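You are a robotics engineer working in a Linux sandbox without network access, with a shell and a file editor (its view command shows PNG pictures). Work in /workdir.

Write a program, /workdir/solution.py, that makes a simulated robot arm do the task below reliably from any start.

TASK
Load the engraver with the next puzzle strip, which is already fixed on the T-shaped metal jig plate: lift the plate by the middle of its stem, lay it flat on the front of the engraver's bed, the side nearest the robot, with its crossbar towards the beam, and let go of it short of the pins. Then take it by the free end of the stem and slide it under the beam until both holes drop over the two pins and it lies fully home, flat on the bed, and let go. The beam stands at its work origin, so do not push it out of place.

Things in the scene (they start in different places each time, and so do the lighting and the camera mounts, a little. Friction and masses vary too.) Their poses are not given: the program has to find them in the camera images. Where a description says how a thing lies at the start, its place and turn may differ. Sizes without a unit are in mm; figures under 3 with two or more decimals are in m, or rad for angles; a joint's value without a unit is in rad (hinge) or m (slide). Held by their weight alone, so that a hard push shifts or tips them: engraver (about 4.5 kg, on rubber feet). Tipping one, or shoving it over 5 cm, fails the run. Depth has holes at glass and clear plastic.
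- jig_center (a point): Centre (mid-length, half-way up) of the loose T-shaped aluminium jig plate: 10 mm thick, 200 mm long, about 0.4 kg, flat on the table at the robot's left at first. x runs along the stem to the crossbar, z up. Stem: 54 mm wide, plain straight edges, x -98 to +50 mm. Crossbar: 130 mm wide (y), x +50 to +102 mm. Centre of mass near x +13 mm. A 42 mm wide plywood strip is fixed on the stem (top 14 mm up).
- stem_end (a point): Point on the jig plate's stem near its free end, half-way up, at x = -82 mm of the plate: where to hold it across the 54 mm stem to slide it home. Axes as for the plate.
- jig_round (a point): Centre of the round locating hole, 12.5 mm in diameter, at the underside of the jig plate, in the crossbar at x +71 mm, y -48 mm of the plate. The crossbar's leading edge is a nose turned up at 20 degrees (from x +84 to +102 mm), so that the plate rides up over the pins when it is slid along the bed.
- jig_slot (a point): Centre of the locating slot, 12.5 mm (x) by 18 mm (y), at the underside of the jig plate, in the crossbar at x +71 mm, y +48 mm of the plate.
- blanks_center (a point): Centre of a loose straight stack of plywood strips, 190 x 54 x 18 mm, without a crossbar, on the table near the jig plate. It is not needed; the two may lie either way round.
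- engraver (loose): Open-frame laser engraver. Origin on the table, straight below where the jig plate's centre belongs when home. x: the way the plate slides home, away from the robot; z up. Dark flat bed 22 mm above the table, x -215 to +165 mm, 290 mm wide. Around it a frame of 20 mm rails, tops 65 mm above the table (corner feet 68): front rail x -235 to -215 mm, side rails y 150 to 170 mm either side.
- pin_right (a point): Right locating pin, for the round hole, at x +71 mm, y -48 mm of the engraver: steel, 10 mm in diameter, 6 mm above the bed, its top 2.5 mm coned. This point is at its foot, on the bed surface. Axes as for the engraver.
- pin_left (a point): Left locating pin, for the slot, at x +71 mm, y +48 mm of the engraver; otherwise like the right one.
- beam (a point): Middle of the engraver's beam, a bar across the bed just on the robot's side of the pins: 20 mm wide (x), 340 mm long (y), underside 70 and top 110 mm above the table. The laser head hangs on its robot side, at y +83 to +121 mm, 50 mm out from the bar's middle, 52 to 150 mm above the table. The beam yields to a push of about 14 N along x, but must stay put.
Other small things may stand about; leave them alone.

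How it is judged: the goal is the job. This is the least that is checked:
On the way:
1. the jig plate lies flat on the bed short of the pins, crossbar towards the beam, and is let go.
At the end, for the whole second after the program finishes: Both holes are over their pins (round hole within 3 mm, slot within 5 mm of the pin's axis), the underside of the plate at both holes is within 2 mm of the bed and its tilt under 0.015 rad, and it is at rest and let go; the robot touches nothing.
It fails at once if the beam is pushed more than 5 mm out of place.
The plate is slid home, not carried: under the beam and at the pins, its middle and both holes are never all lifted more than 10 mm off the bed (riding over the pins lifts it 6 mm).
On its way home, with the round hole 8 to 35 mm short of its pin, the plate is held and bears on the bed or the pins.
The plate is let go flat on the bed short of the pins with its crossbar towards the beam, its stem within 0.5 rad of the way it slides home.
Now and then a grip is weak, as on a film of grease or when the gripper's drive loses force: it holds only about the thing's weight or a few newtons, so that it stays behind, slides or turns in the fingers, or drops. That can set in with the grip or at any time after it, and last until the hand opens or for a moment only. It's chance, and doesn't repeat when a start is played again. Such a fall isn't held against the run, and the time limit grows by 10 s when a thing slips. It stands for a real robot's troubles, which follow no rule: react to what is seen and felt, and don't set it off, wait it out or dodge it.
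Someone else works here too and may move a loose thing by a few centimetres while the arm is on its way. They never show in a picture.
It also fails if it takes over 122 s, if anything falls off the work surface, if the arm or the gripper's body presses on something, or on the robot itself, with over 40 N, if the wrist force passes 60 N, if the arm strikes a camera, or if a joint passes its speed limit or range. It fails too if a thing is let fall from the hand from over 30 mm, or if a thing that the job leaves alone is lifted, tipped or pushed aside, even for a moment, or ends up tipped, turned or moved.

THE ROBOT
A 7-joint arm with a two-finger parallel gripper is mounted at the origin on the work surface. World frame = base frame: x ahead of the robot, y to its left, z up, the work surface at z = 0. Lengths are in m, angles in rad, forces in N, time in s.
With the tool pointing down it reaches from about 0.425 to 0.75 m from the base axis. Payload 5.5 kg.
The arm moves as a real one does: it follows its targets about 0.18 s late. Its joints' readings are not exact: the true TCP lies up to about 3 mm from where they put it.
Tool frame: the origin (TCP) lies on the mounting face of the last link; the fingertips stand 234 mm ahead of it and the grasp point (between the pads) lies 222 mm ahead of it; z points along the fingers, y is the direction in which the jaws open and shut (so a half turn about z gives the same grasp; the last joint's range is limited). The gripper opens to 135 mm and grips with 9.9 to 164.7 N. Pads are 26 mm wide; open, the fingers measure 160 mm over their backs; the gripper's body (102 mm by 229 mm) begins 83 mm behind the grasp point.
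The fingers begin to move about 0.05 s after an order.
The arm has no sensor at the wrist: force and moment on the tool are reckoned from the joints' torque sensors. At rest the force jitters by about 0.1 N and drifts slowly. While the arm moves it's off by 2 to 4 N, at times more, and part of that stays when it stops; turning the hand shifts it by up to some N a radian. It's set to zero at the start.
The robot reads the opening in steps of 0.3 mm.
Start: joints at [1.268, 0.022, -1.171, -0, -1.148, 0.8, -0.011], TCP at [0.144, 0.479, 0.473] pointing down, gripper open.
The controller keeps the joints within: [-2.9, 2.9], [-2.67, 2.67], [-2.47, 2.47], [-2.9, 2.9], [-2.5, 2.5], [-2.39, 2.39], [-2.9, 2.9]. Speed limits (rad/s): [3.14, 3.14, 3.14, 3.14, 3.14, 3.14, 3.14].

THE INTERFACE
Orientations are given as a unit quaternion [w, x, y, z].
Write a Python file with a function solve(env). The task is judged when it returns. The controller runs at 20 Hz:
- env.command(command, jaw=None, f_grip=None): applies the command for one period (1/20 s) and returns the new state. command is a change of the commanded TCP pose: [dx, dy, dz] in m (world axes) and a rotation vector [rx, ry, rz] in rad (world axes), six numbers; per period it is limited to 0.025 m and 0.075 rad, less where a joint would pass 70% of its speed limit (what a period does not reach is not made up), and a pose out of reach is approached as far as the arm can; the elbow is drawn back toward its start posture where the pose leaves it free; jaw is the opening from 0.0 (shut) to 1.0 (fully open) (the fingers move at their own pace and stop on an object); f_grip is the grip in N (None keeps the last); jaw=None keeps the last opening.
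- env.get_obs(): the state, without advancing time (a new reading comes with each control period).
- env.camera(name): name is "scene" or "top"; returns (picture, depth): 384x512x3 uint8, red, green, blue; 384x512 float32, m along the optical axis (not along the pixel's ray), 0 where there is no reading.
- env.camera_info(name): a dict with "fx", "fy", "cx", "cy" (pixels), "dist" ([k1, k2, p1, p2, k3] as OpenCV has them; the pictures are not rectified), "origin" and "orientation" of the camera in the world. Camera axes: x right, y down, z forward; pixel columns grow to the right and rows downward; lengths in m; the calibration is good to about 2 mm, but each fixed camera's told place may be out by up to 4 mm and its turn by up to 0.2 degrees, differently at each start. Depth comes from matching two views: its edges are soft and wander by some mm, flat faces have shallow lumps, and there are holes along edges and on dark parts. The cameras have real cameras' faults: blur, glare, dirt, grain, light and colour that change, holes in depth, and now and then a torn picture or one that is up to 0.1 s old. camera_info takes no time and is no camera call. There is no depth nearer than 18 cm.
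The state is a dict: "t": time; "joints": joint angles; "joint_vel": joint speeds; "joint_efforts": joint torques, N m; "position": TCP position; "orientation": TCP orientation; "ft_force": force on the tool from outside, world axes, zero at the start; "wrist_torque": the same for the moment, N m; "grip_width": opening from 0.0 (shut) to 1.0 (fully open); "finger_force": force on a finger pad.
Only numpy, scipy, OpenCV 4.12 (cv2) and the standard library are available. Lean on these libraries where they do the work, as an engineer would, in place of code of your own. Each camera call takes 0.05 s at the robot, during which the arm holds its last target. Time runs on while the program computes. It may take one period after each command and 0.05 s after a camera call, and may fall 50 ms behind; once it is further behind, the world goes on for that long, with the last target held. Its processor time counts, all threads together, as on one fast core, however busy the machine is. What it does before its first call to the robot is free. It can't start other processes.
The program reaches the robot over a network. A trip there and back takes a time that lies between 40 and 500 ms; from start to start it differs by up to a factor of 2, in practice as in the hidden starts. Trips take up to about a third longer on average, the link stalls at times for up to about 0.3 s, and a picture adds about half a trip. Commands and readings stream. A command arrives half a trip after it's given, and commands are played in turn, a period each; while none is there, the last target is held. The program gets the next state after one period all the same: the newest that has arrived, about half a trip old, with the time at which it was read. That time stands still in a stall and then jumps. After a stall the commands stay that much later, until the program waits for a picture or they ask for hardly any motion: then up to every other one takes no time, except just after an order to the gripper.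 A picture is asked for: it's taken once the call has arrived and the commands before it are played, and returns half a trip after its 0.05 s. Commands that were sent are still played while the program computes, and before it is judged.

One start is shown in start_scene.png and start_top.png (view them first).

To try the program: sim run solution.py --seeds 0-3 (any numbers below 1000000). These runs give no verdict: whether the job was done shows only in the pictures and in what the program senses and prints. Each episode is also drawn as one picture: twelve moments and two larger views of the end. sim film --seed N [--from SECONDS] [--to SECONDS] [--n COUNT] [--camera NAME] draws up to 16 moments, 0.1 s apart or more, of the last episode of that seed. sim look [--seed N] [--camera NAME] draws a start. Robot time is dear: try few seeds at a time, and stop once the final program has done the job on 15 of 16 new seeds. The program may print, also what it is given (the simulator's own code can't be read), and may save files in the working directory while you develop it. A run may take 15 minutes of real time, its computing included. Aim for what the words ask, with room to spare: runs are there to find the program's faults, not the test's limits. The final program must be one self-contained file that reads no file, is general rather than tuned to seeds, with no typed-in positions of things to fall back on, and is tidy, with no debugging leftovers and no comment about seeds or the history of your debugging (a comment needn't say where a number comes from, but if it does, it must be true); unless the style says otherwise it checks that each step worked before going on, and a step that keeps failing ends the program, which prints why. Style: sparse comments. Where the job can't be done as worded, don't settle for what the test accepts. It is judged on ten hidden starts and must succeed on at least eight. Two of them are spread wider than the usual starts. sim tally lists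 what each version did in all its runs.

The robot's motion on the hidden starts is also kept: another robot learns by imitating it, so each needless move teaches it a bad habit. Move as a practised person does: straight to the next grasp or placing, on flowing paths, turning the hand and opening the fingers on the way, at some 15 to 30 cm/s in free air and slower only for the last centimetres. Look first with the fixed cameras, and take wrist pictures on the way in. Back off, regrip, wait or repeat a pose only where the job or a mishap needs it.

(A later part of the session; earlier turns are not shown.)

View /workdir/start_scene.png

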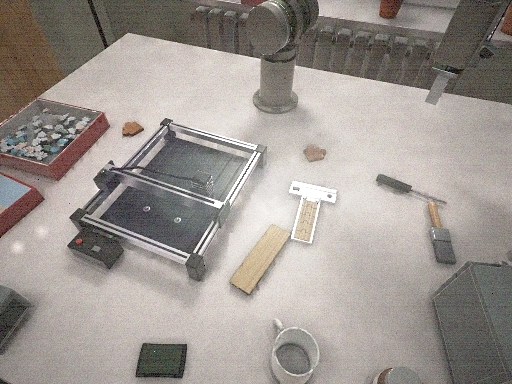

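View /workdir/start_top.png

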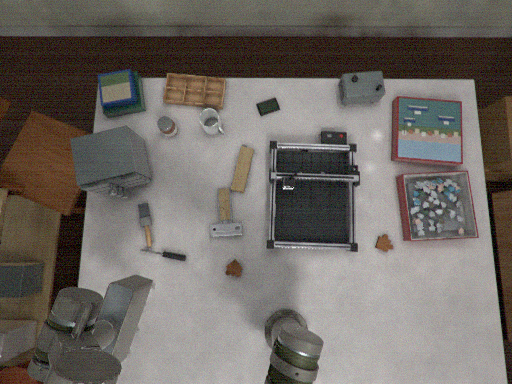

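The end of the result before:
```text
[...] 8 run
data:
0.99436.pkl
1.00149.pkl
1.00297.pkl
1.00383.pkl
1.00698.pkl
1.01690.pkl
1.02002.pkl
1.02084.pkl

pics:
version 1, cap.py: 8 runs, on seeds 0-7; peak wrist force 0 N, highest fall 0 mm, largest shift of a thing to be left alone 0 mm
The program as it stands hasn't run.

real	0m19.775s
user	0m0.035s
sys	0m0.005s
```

```bash
cd /workdir; i=0; for k in 1.00149 1.00383 1.02084 1.02002 1.01690 1.00698 1.00297 0.99436; do mv data/$k.pkl data/s$i.pkl; i=$((i+1)); done
cat > viz.py <<'E'
import numpy as np, pickle, cv2
from scipy.spatial.transform import Rotation as Rot
def R(q): return Rot.from_quat(q,scalar_first=True).as_matrix()
def K(i): return np.array([[i['fx'],0,i['cx']],[0,i['fy'],i['cy']],[0,0,1]])
def proj(i,P):
    pc=(P.reshape(-1,3)-i['origin'])@R(i['orientation'])
    return cv2.projectPoints(pc,np.zeros(3),np.zeros(3),K(i),i['dist'])[0].reshape(P.shape[:-1]+(2,)).astype(np.float32)
def cloud(i,d):
    u,v=np.meshgrid(np.arange(512.),np.arange(384.))
    n=cv2.undistortPoints(np.stack([u,v],-1).reshape(-1,1,2),K(i),i['dist']).reshape(384,512,2)
    r=np.dstack([n,np.ones((384,512))])
    return (r*d[...,None])@R(i['orientation']).T+i['origin']
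if __name__=='__main__':
  for s in range(8):
    D=pickle.load(open(f'data/s{s}.pkl','rb'))
    rows=[]
    for c,sl,f in (('scene',np.s_[100:320,50:370],2.5),('top',np.s_[120:257,185:385],4)):
        im,d=D[c][0]; z=cloud(D[c+'_info'],d)[...,2]
        h=cv2.applyColorMap(np.clip((z+.01)/.09*255,0,255).astype(np.uint8),cv2.COLORMAP_TURBO); h[d==0]=0
        rows.append(np.hstack([cv2.resize(im[sl][...,::-1],None,fx=f,fy=f,interpolation=cv2.INTER_CUBIC),cv2.resize(h[sl],None,fx=f,fy=f,interpolation=cv2.INTER_NEAREST)]))
    cv2.imwrite(f'pics/v{s}.png',np.vstack(rows))
  cv2.imwrite('pics/all.png',np.vstack([np.hstack([pickle.load(open(f'data/s{s}.pkl','rb'))[c][0][0][...,::-1] for s in r]) for r in (range(4),range(4,8)) for c in ('scene','top')]))
E
python3 viz.py
```

View /workdir/pics/v0.png

View /workdir/pics/all.png

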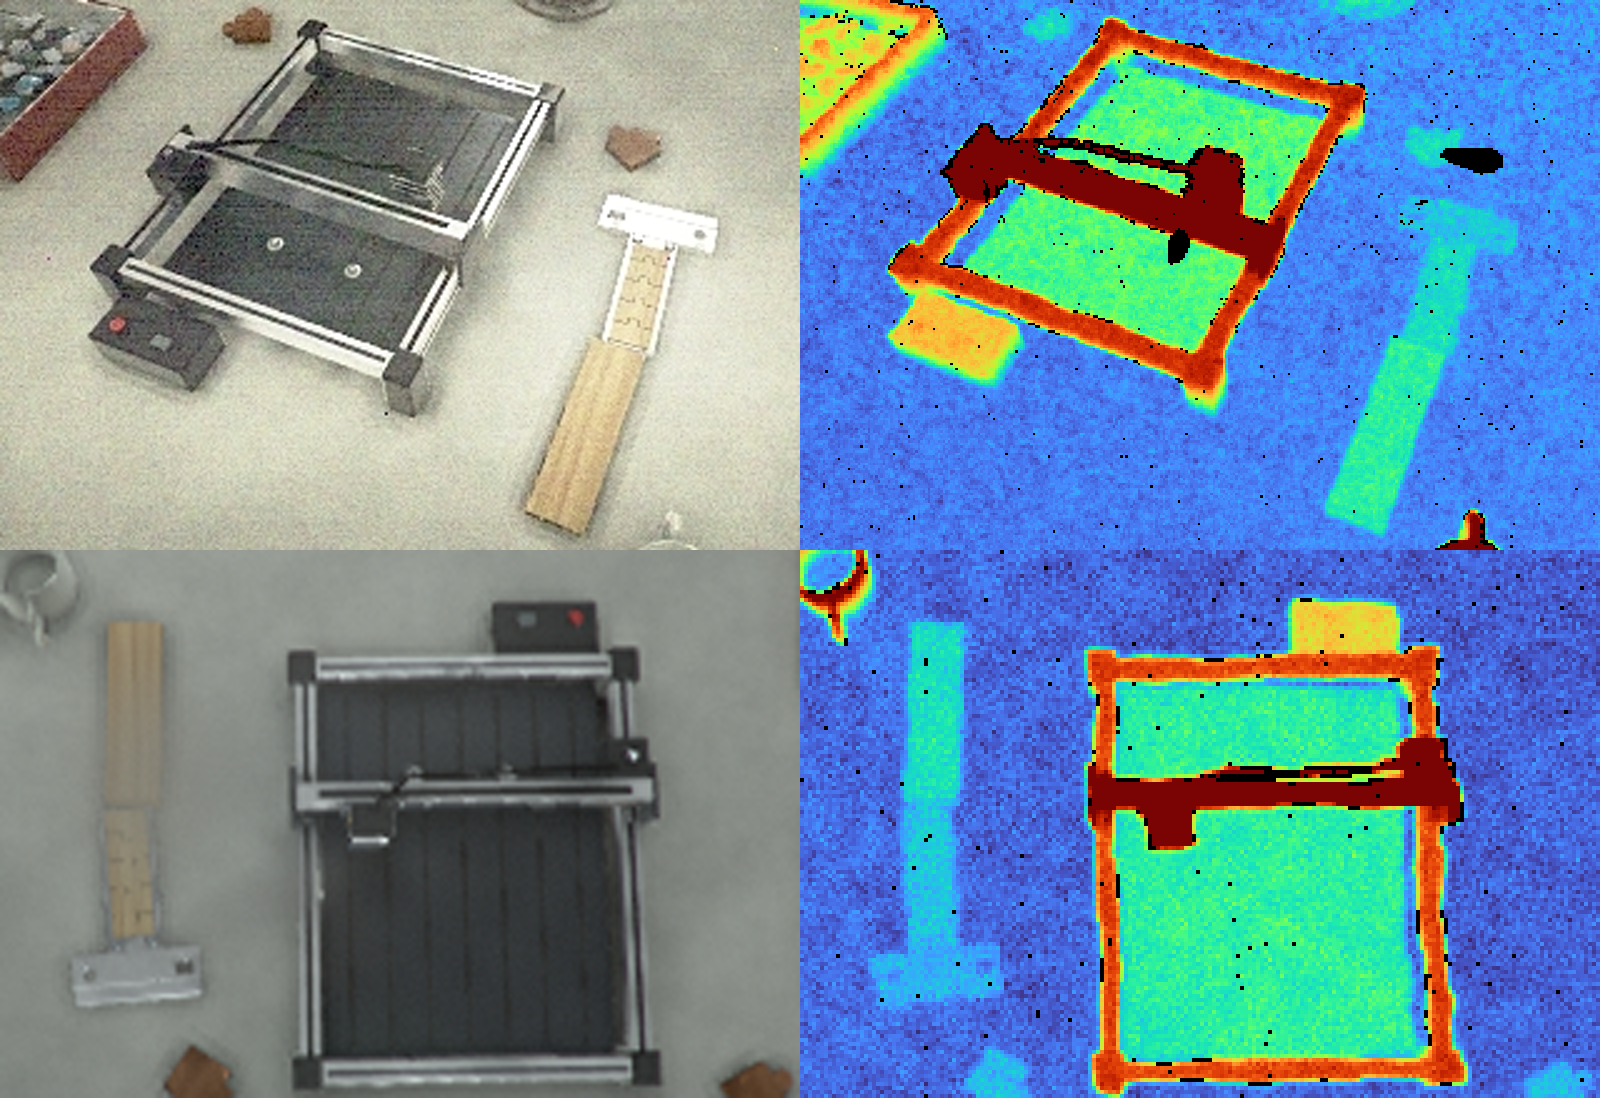

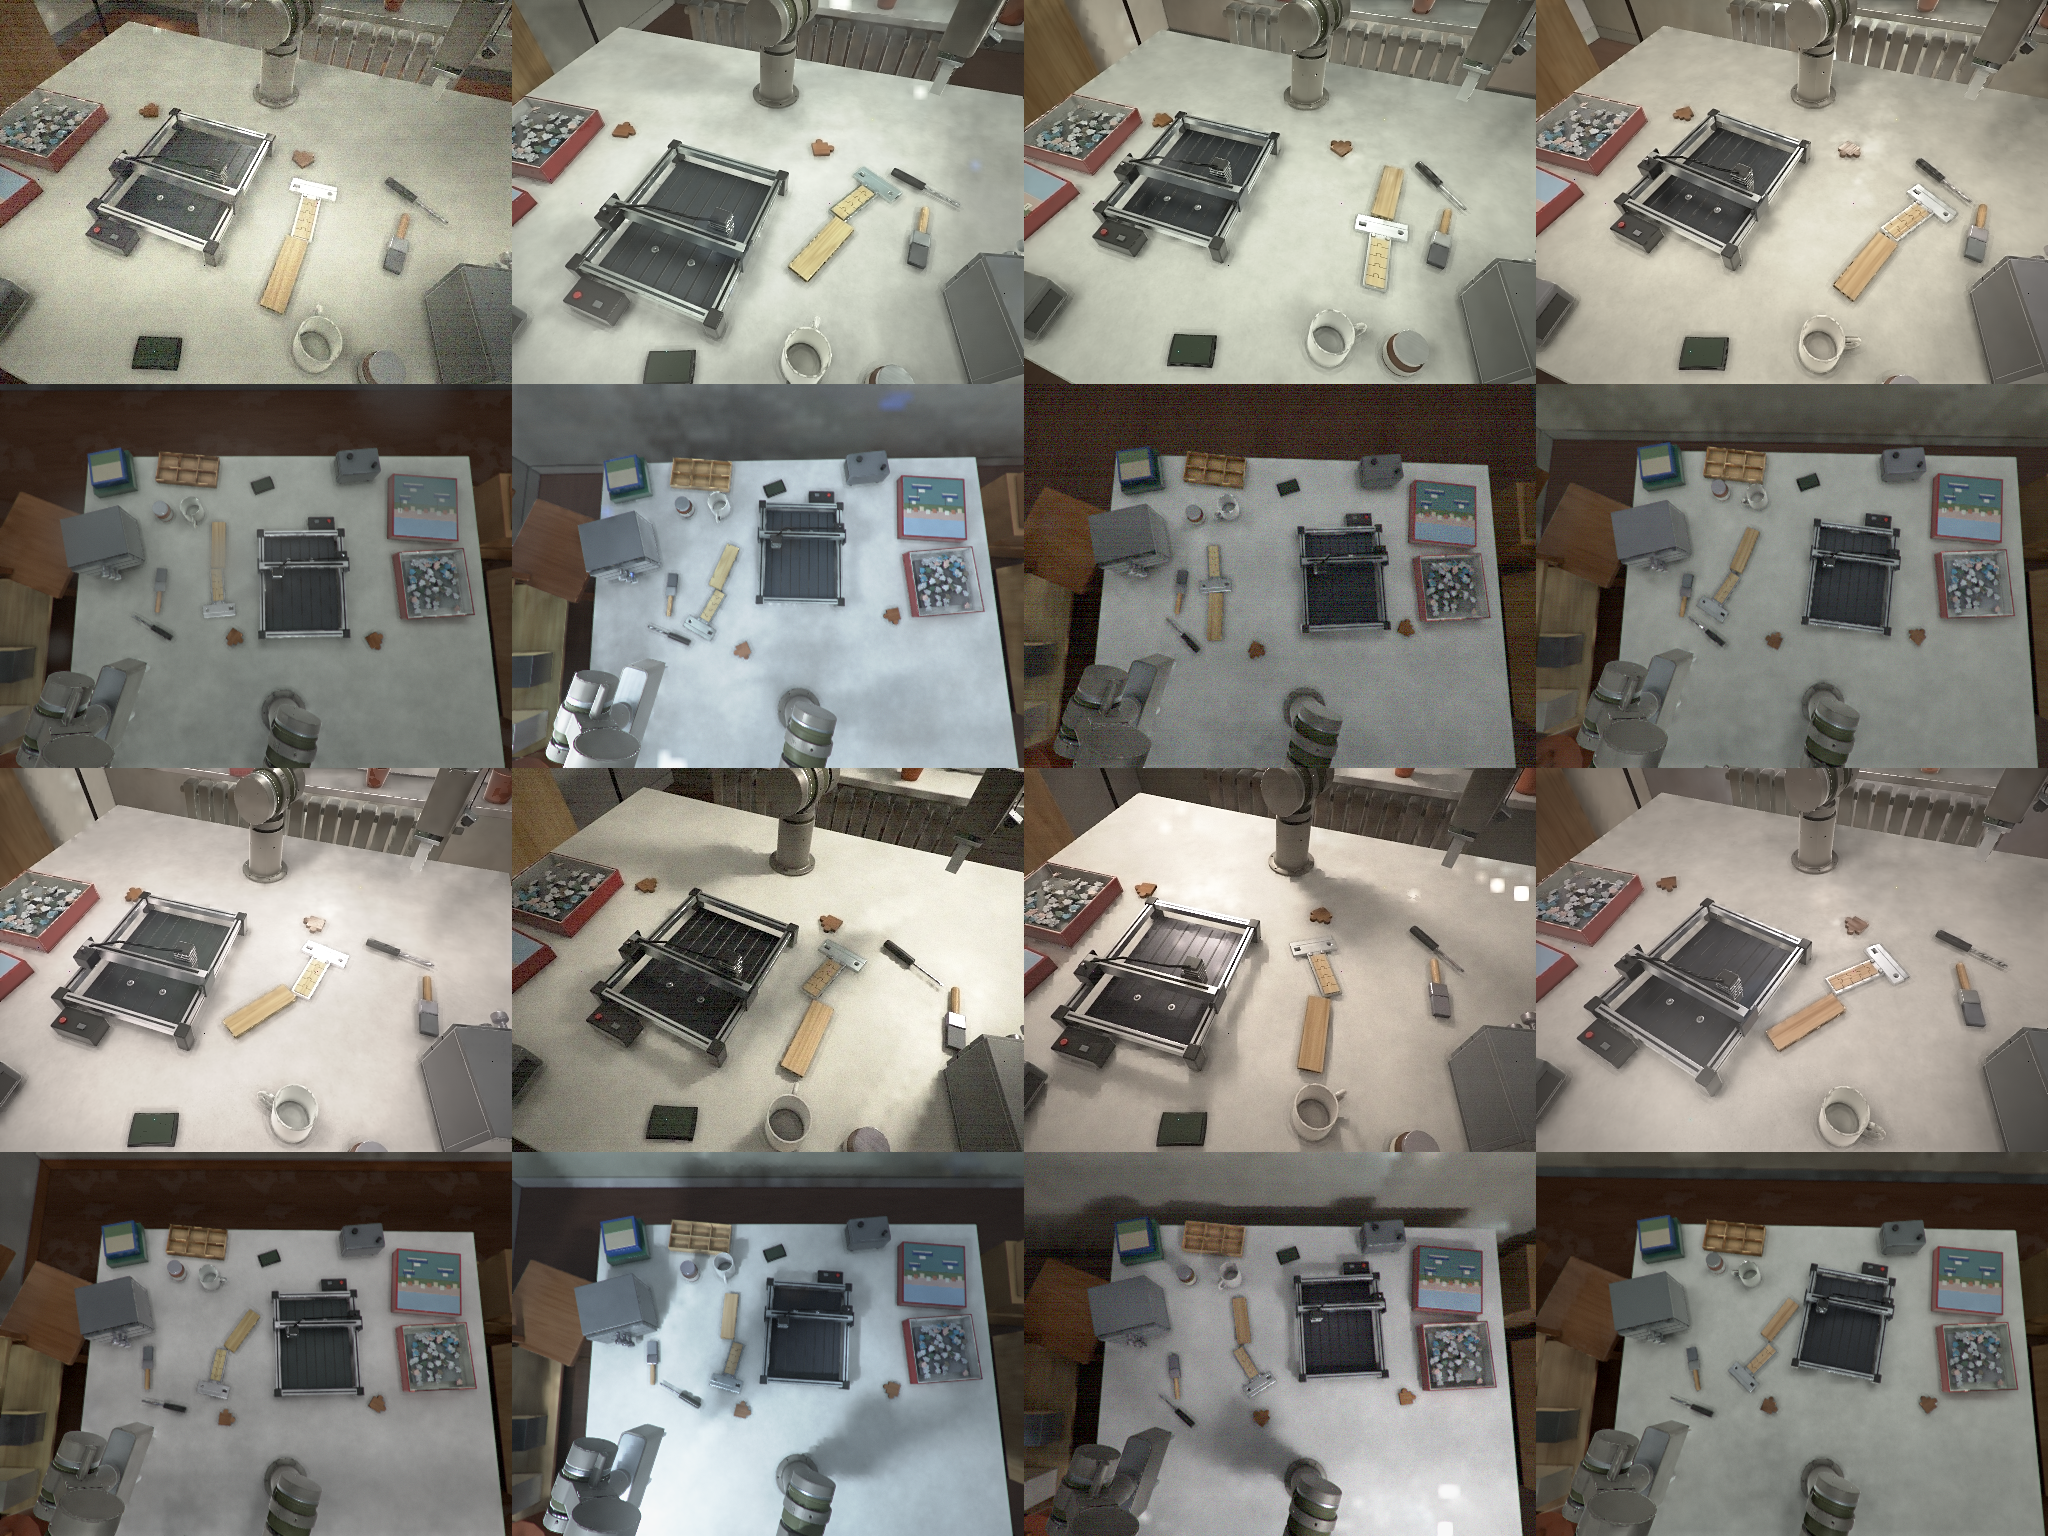

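```bash
cd /workdir; cat > kin.py <<'E'
import numpy as np, pickle
from scipy.spatial.transform import Rotation as Rot
def solve(env):
    o=env.get_obs(); L=[]
    p=o['position'].copy(); R=Rot.from_quat(o['orientation'],scalar_first=True)
    def go(p1,rv,n):
        nonlocal p,R
        d=(np.array(p1)-p); rv=np.array(rv,float)
        s=np.diff(0.5-0.5*np.cos(np.linspace(0,np.pi,n+1)))
        for k in list(s)+[0]*16:
            o=env.command(np.r_[d*k,rv*k]); p=p+d*k; R=Rot.from_rotvec(rv*k)*R; L.append((p,R.as_quat(),o))
        print(round(o['t'],2),p.round(3),(o['position']-p).round(4),(Rot.from_quat(o['orientation'],scalar_first=True)*R.inv()).as_rotvec().round(3),o['joints'].round(2),o['ft_force'].round(1))
    go([.45,.3,.42],[0,0,2.0],50)
    go([.45,.3,.42],[0,0,.3],15)
    go([.45,.3,.42],[0,0,.3],15)
    go([.45,0,.42],[0,0,-3.88],90)
    go([.33,0,.40],[0,0,0],20)
    go([.2,.4,.40],[0,0,1.1],40)
    go([.2,.4,.27],[0,0,0],20)
    go([.175,.35,.27],[0,0,0],15)
    go([.155,.31,.27],[0,0,0],15)
    go([.135,.27,.27],[0,0,0],15)
    go([.2,.4,.4],[.3,.2,0],30)
    go([.3,.5,.4],[-.5,-.5,0],30)
    pickle.dump(L,open('/workdir/data/kin.pkl','wb'))
E
sim run kin.py --seeds 0
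cat > ortho.py <<'E'
from viz import *
rows=[]
for s in (0,5):
    D=pickle.load(open(f'data/s{s}.pkl','rb')); row=[]
    for c in ('scene','top'):
        X,Y=np.meshgrid(np.arange(.8,.2,-.0008),np.arange(.45,-.25,-.0008),indexing='ij')
        uv=proj(D[c+'_info'],np.dstack([X,Y,np.where(Y>.2,.01,.022)]))
        im=np.mean([a[0] for a in D[c]],0).astype(np.uint8)
        row.append(cv2.remap(im,uv,None,cv2.INTER_CUBIC)[...,::-1])
    rows.append(np.hstack(row))
cv2.imwrite('pics/o.png',np.vstack(rows))
E
python3 ortho.py; ls pics
```

View /workdir/pics/o.png

```text
seed 0: ran (28.93 s)
  peaks (forces smoothed over 0.04 s; joint_speed as a share of its limit): {'wrist_N': 2.01, 'joint_speed': 0.54}
  printed:
    3.03 [0.45 0.3  0.42] [-0.0015  0.0006  0.0013] [ 0.002 -0.001 -0.003] [ 0.58  0.12 -1.19  0.   -1.09  0.75 -2.7 ] [-5.2 -3.9 -0.9]
    4.56 [0.45 0.3  0.42] [-0.0131  0.0234 -0.0004] [-0.017 -0.013 -0.049] [ 0.64  0.08 -1.27 -0.02 -0.91  0.88 -2.9 ] [-4.3 -6.5 -0.2]
    6.15 [0.45 0.3  0.42] [-0.0779  0.0889 -0.0059] [-0.059 -0.087 -0.149] [ 0.84 -0.04 -1.5  -0.11 -0.47  1.2  -2.9 ] [-3.8 -6.2 -1.5]
    11.45 [0.45 0.   0.42] [-0.08    0.0896 -0.0073] [ 0.101  0.027 -0.142] [ 0.14 -0.37 -1.64  0.11 -1.16  0.72  0.31] [ 1.7 -3.5 -1.2]
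    13.24 [0.33 0.   0.4 ] [-0.0771  0.0893 -0.0053] [ 0.103  0.024 -0.147] [ 0.19 -0.69 -1.85  0.12 -1.4   0.58  0.38] [ 3.3 -4.6 -0.6]
    16.04 [0.2 0.4 0.4] [-0.0795  0.0887 -0.0063] [ 0.026  0.106 -0.148] [ 1.25  0.   -1.36  0.11 -1.1   0.68  0.32] [ 0.8 -0.4 -0.6]
    17.82 [0.2  0.4  0.27] [-0.0789  0.0897 -0.0044] [ 0.024  0.103 -0.144] [ 1.25  0.05 -1.57  0.11 -1.04  0.48  0.29] [-0.2  1.2  0.5]
    19.38 [0.175 0.35  0.27 ] [-0.0784  0.0908 -0.006 ] [ 0.025  0.103 -0.144] [ 1.27 -0.1  -1.72  0.11 -1.1   0.42  0.31] [ 0.   0.5 -2. ]
    20.94 [0.155 0.31  0.27 ] [-0.0786  0.0903 -0.006 ] [ 0.025  0.103 -0.144] [ 1.29 -0.23 -1.83  0.11 -1.16  0.38  0.33] [ 0.5  0.9 -0.8]
    22.5 [0.135 0.27  0.27 ] [-0.0787  0.0903 -0.006 ] [ 0.025  0.103 -0.144] [ 1.31 -0.36 -1.93  0.11 -1.22  0.35  0.36] [ 1.6  1.6 -0.4]
    24.78 [0.2 0.4 0.4] [-0.0797  0.0881 -0.0078] [-0.005  0.139 -0.11 ] [ 1.07 -0.13 -1.53  0.42 -1.08  0.5   0.14] [-0.4  0.8 -0.3]
    26.92 [0.3 0.5 0.4] [-0.0801  0.0868 -0.0064] [ 0.078  0.088 -0.152] [ 1.31  0.42 -0.93 -0.23 -0.96  0.93  0.28] [-0.1 -0.2 -1.4]
seed 0 drawn, picture: /workdir/pics/film_9_0.png
1 run
all.png
film_9_0.png
o.png
v0.png
v1.png
v2.png
v3.png
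v4.png
v5.png
v6.png
v7.png
```

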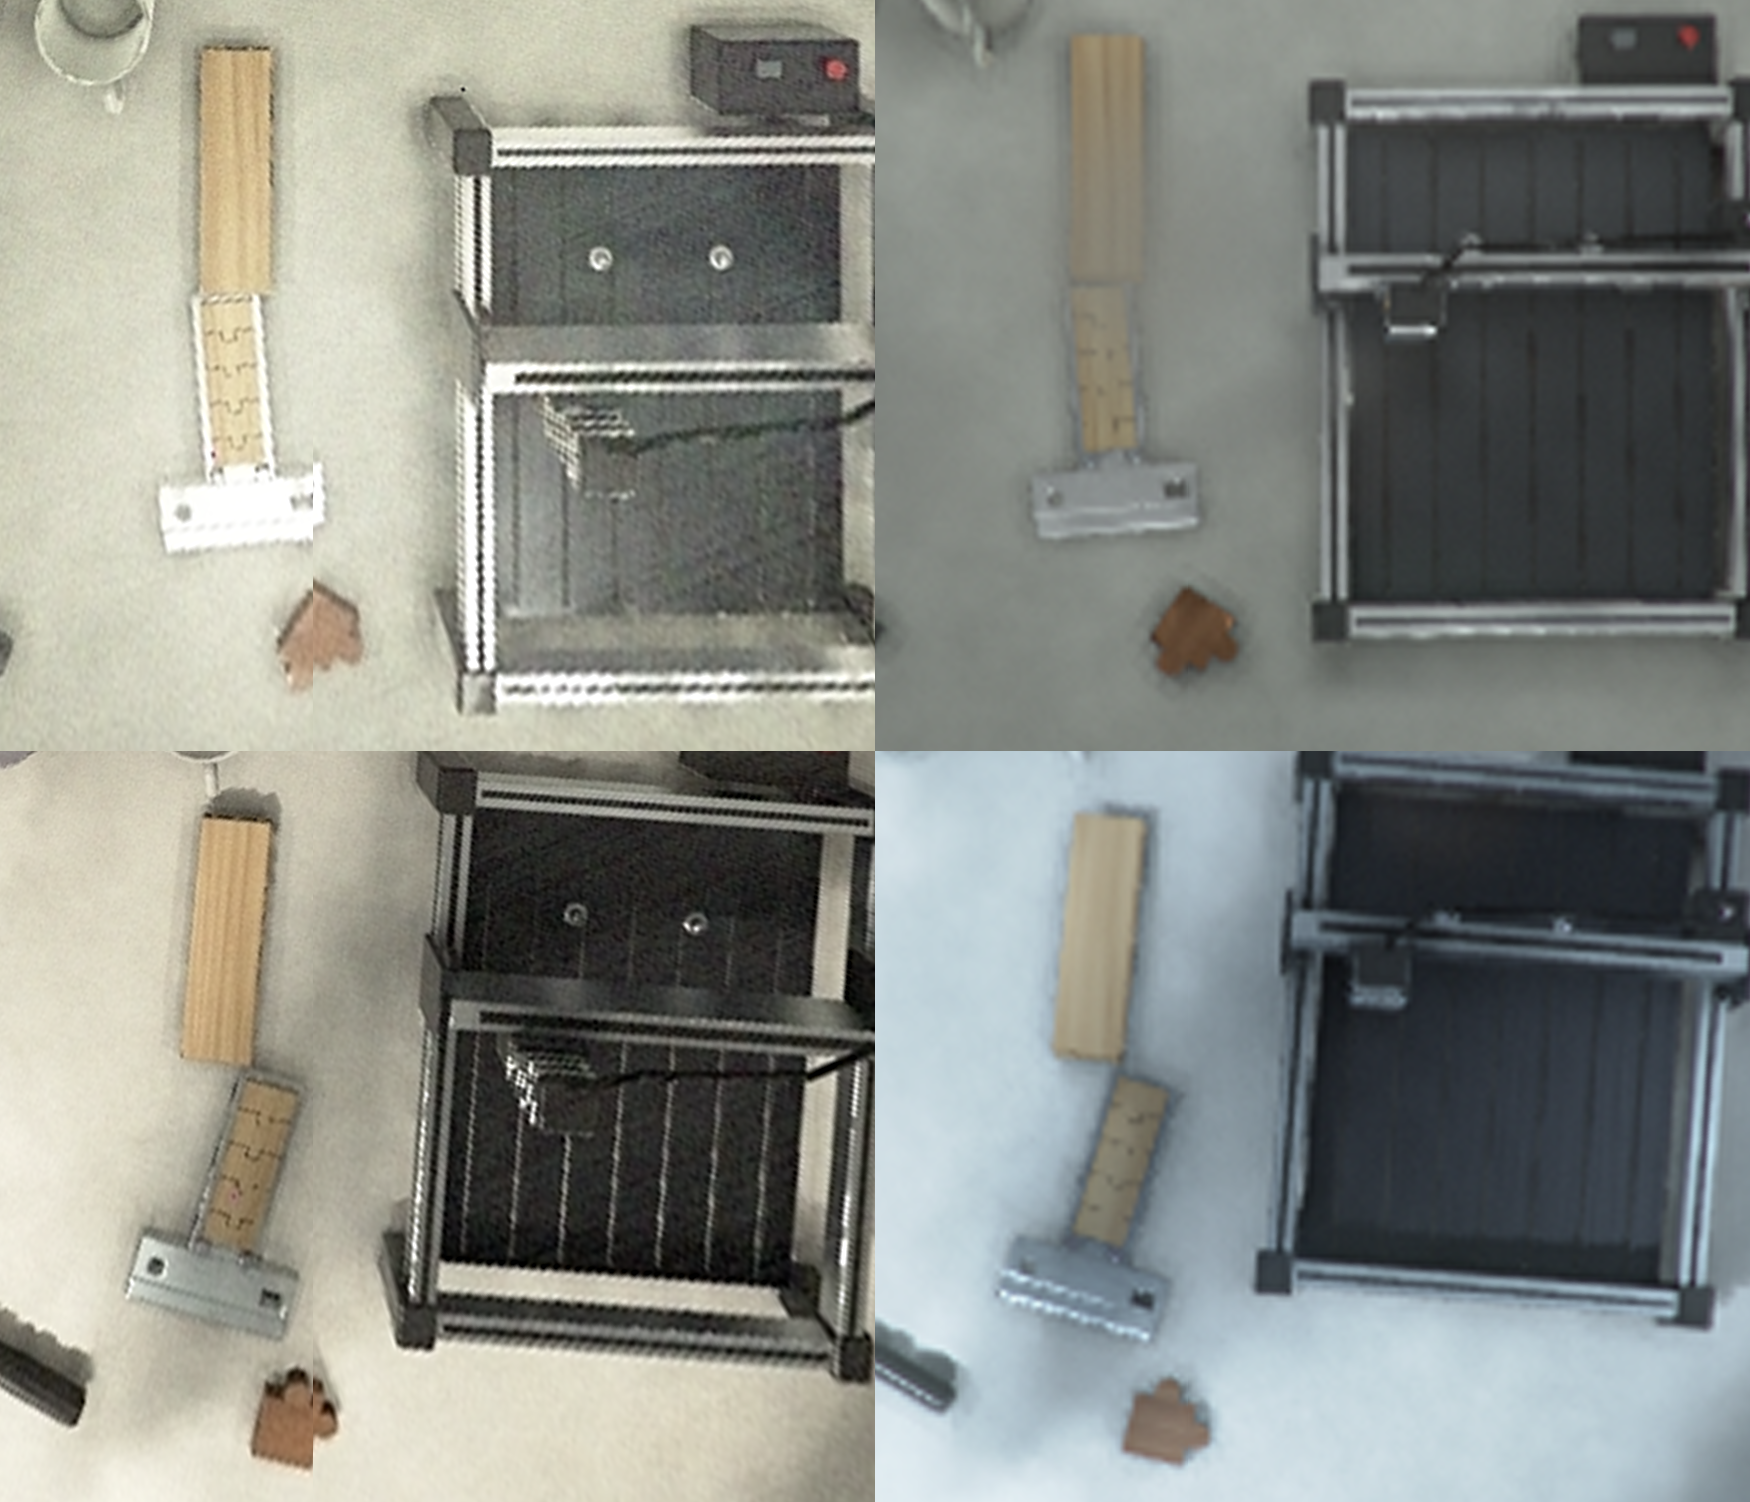

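```bash
cd /workdir; cat > t1.py <<'E'
from viz import *
from scipy.optimize import least_squares
np.set_printoptions(suppress=True,precision=2,linewidth=150)
ims=[]
for s in range(8):
    D=pickle.load(open(f'data/s{s}.pkl','rb'))
    for c in ('scene','top'):
        out=[]
        for im,d in D[c]:
            P=cloud(D[c+'_info'],d); m=(d>0)&(abs(P[...,2])<.015)&(abs(P[...,0]-.48)<.38)&(abs(P[...,1]-.1)<.5)
            Q=P[m]; A=np.c_[Q[:,0]-.5,Q[:,1]-.1,np.ones(len(Q))]
            r=least_squares(lambda a:A@a-Q[:,2],np.zeros(3),loss='cauchy',f_scale=.002)
            out.append(np.r_[r.x*1000,np.median(abs(r.fun))*1480])
        print(s,c,*out)
        z=P[...,2]-(r.x[0]*(P[...,0]-.5)+r.x[1]*(P[...,1]-.1)+r.x[2])
        if s<4: ims.append(cv2.applyColorMap(cv2.medianBlur(np.clip((z+.005)/.03*255,0,255).astype(np.uint8),3),cv2.COLORMAP_TURBO))
cv2.imwrite('pics/o.png',np.vstack([np.hstack(ims[0::2]),np.hstack(ims[1::2])]))
E
python3 t1.py
```

View /workdir/pics/o.png

View /workdir/pics/film_9_0.png

```text
0 scene [-3.53  2.61  5.13  2.31] [-3.5   2.7   5.05  2.28] [-3.33  2.43  5.09  2.33]
0 top [0.22 1.4  0.91 2.77] [0.1  1.22 0.88 2.8 ] [-0.25  1.44  0.8   2.75]
1 scene [ 0.13  0.82 -3.95  2.43] [ 0.1   0.58 -3.98  2.43] [ 0.06  0.72 -4.03  2.44]
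1 top [-1.81  2.63 -1.99  2.95] [-1.77  2.72 -1.96  2.94] [-1.59  2.59 -1.93  2.92]
2 scene [-1.05  2.69 -3.06  2.44] [-1.03  2.8  -3.07  2.48] [-1.19  2.57 -3.07  2.46]
2 top [ 2.04 -0.52  4.44  2.75] [ 1.95 -0.39  4.4   2.74] [ 1.93 -0.62  4.42  2.77]
3 scene [ 0.83 -1.02  1.15  2.37] [ 1.04 -1.17  1.1   2.35] [ 0.82 -1.    1.13  2.36]
3 top [-0.1  -1.56  1.75  2.87] [ 0.01 -1.58  1.71  2.85] [-0.2  -1.68  1.69  2.83]
4 scene [-3.56 -0.9   1.34  2.33] [-3.13 -0.65  1.32  2.31] [-3.37 -0.58  1.24  2.33]
4 top [ 0.69  1.78 -3.43  3.02] [ 0.38  1.88 -3.37  3.03] [ 0.27  2.01 -3.43  3.05]
5 scene [-1.8  -2.21  1.1   2.38] [-1.86 -2.4   1.2   2.4 ] [-1.81 -2.29  1.07  2.36]
5 top [-0.54  1.31 -0.42  2.85] [-0.17  1.06 -0.32  2.85] [-0.3   1.03 -0.37  2.82]
6 scene [ 1.57  1.32 -0.96  2.44] [ 1.15  1.26 -0.88  2.42] [ 1.48  1.45 -0.97  2.44]
6 top [ 0.74 -1.45 -0.49  2.82] [ 0.4  -1.31 -0.57  2.83] [ 0.76 -1.08 -0.47  2.79]
7 scene [-1.82 -0.08  1.75  2.25] [-1.99  0.15  1.7   2.25] [-1.41  0.18  1.66  2.24]
7 top [ 3.41 -0.11  0.54  2.8 ] [ 3.76 -0.32  0.62  2.75] [ 3.74 -0.48  0.62  2.74]
```

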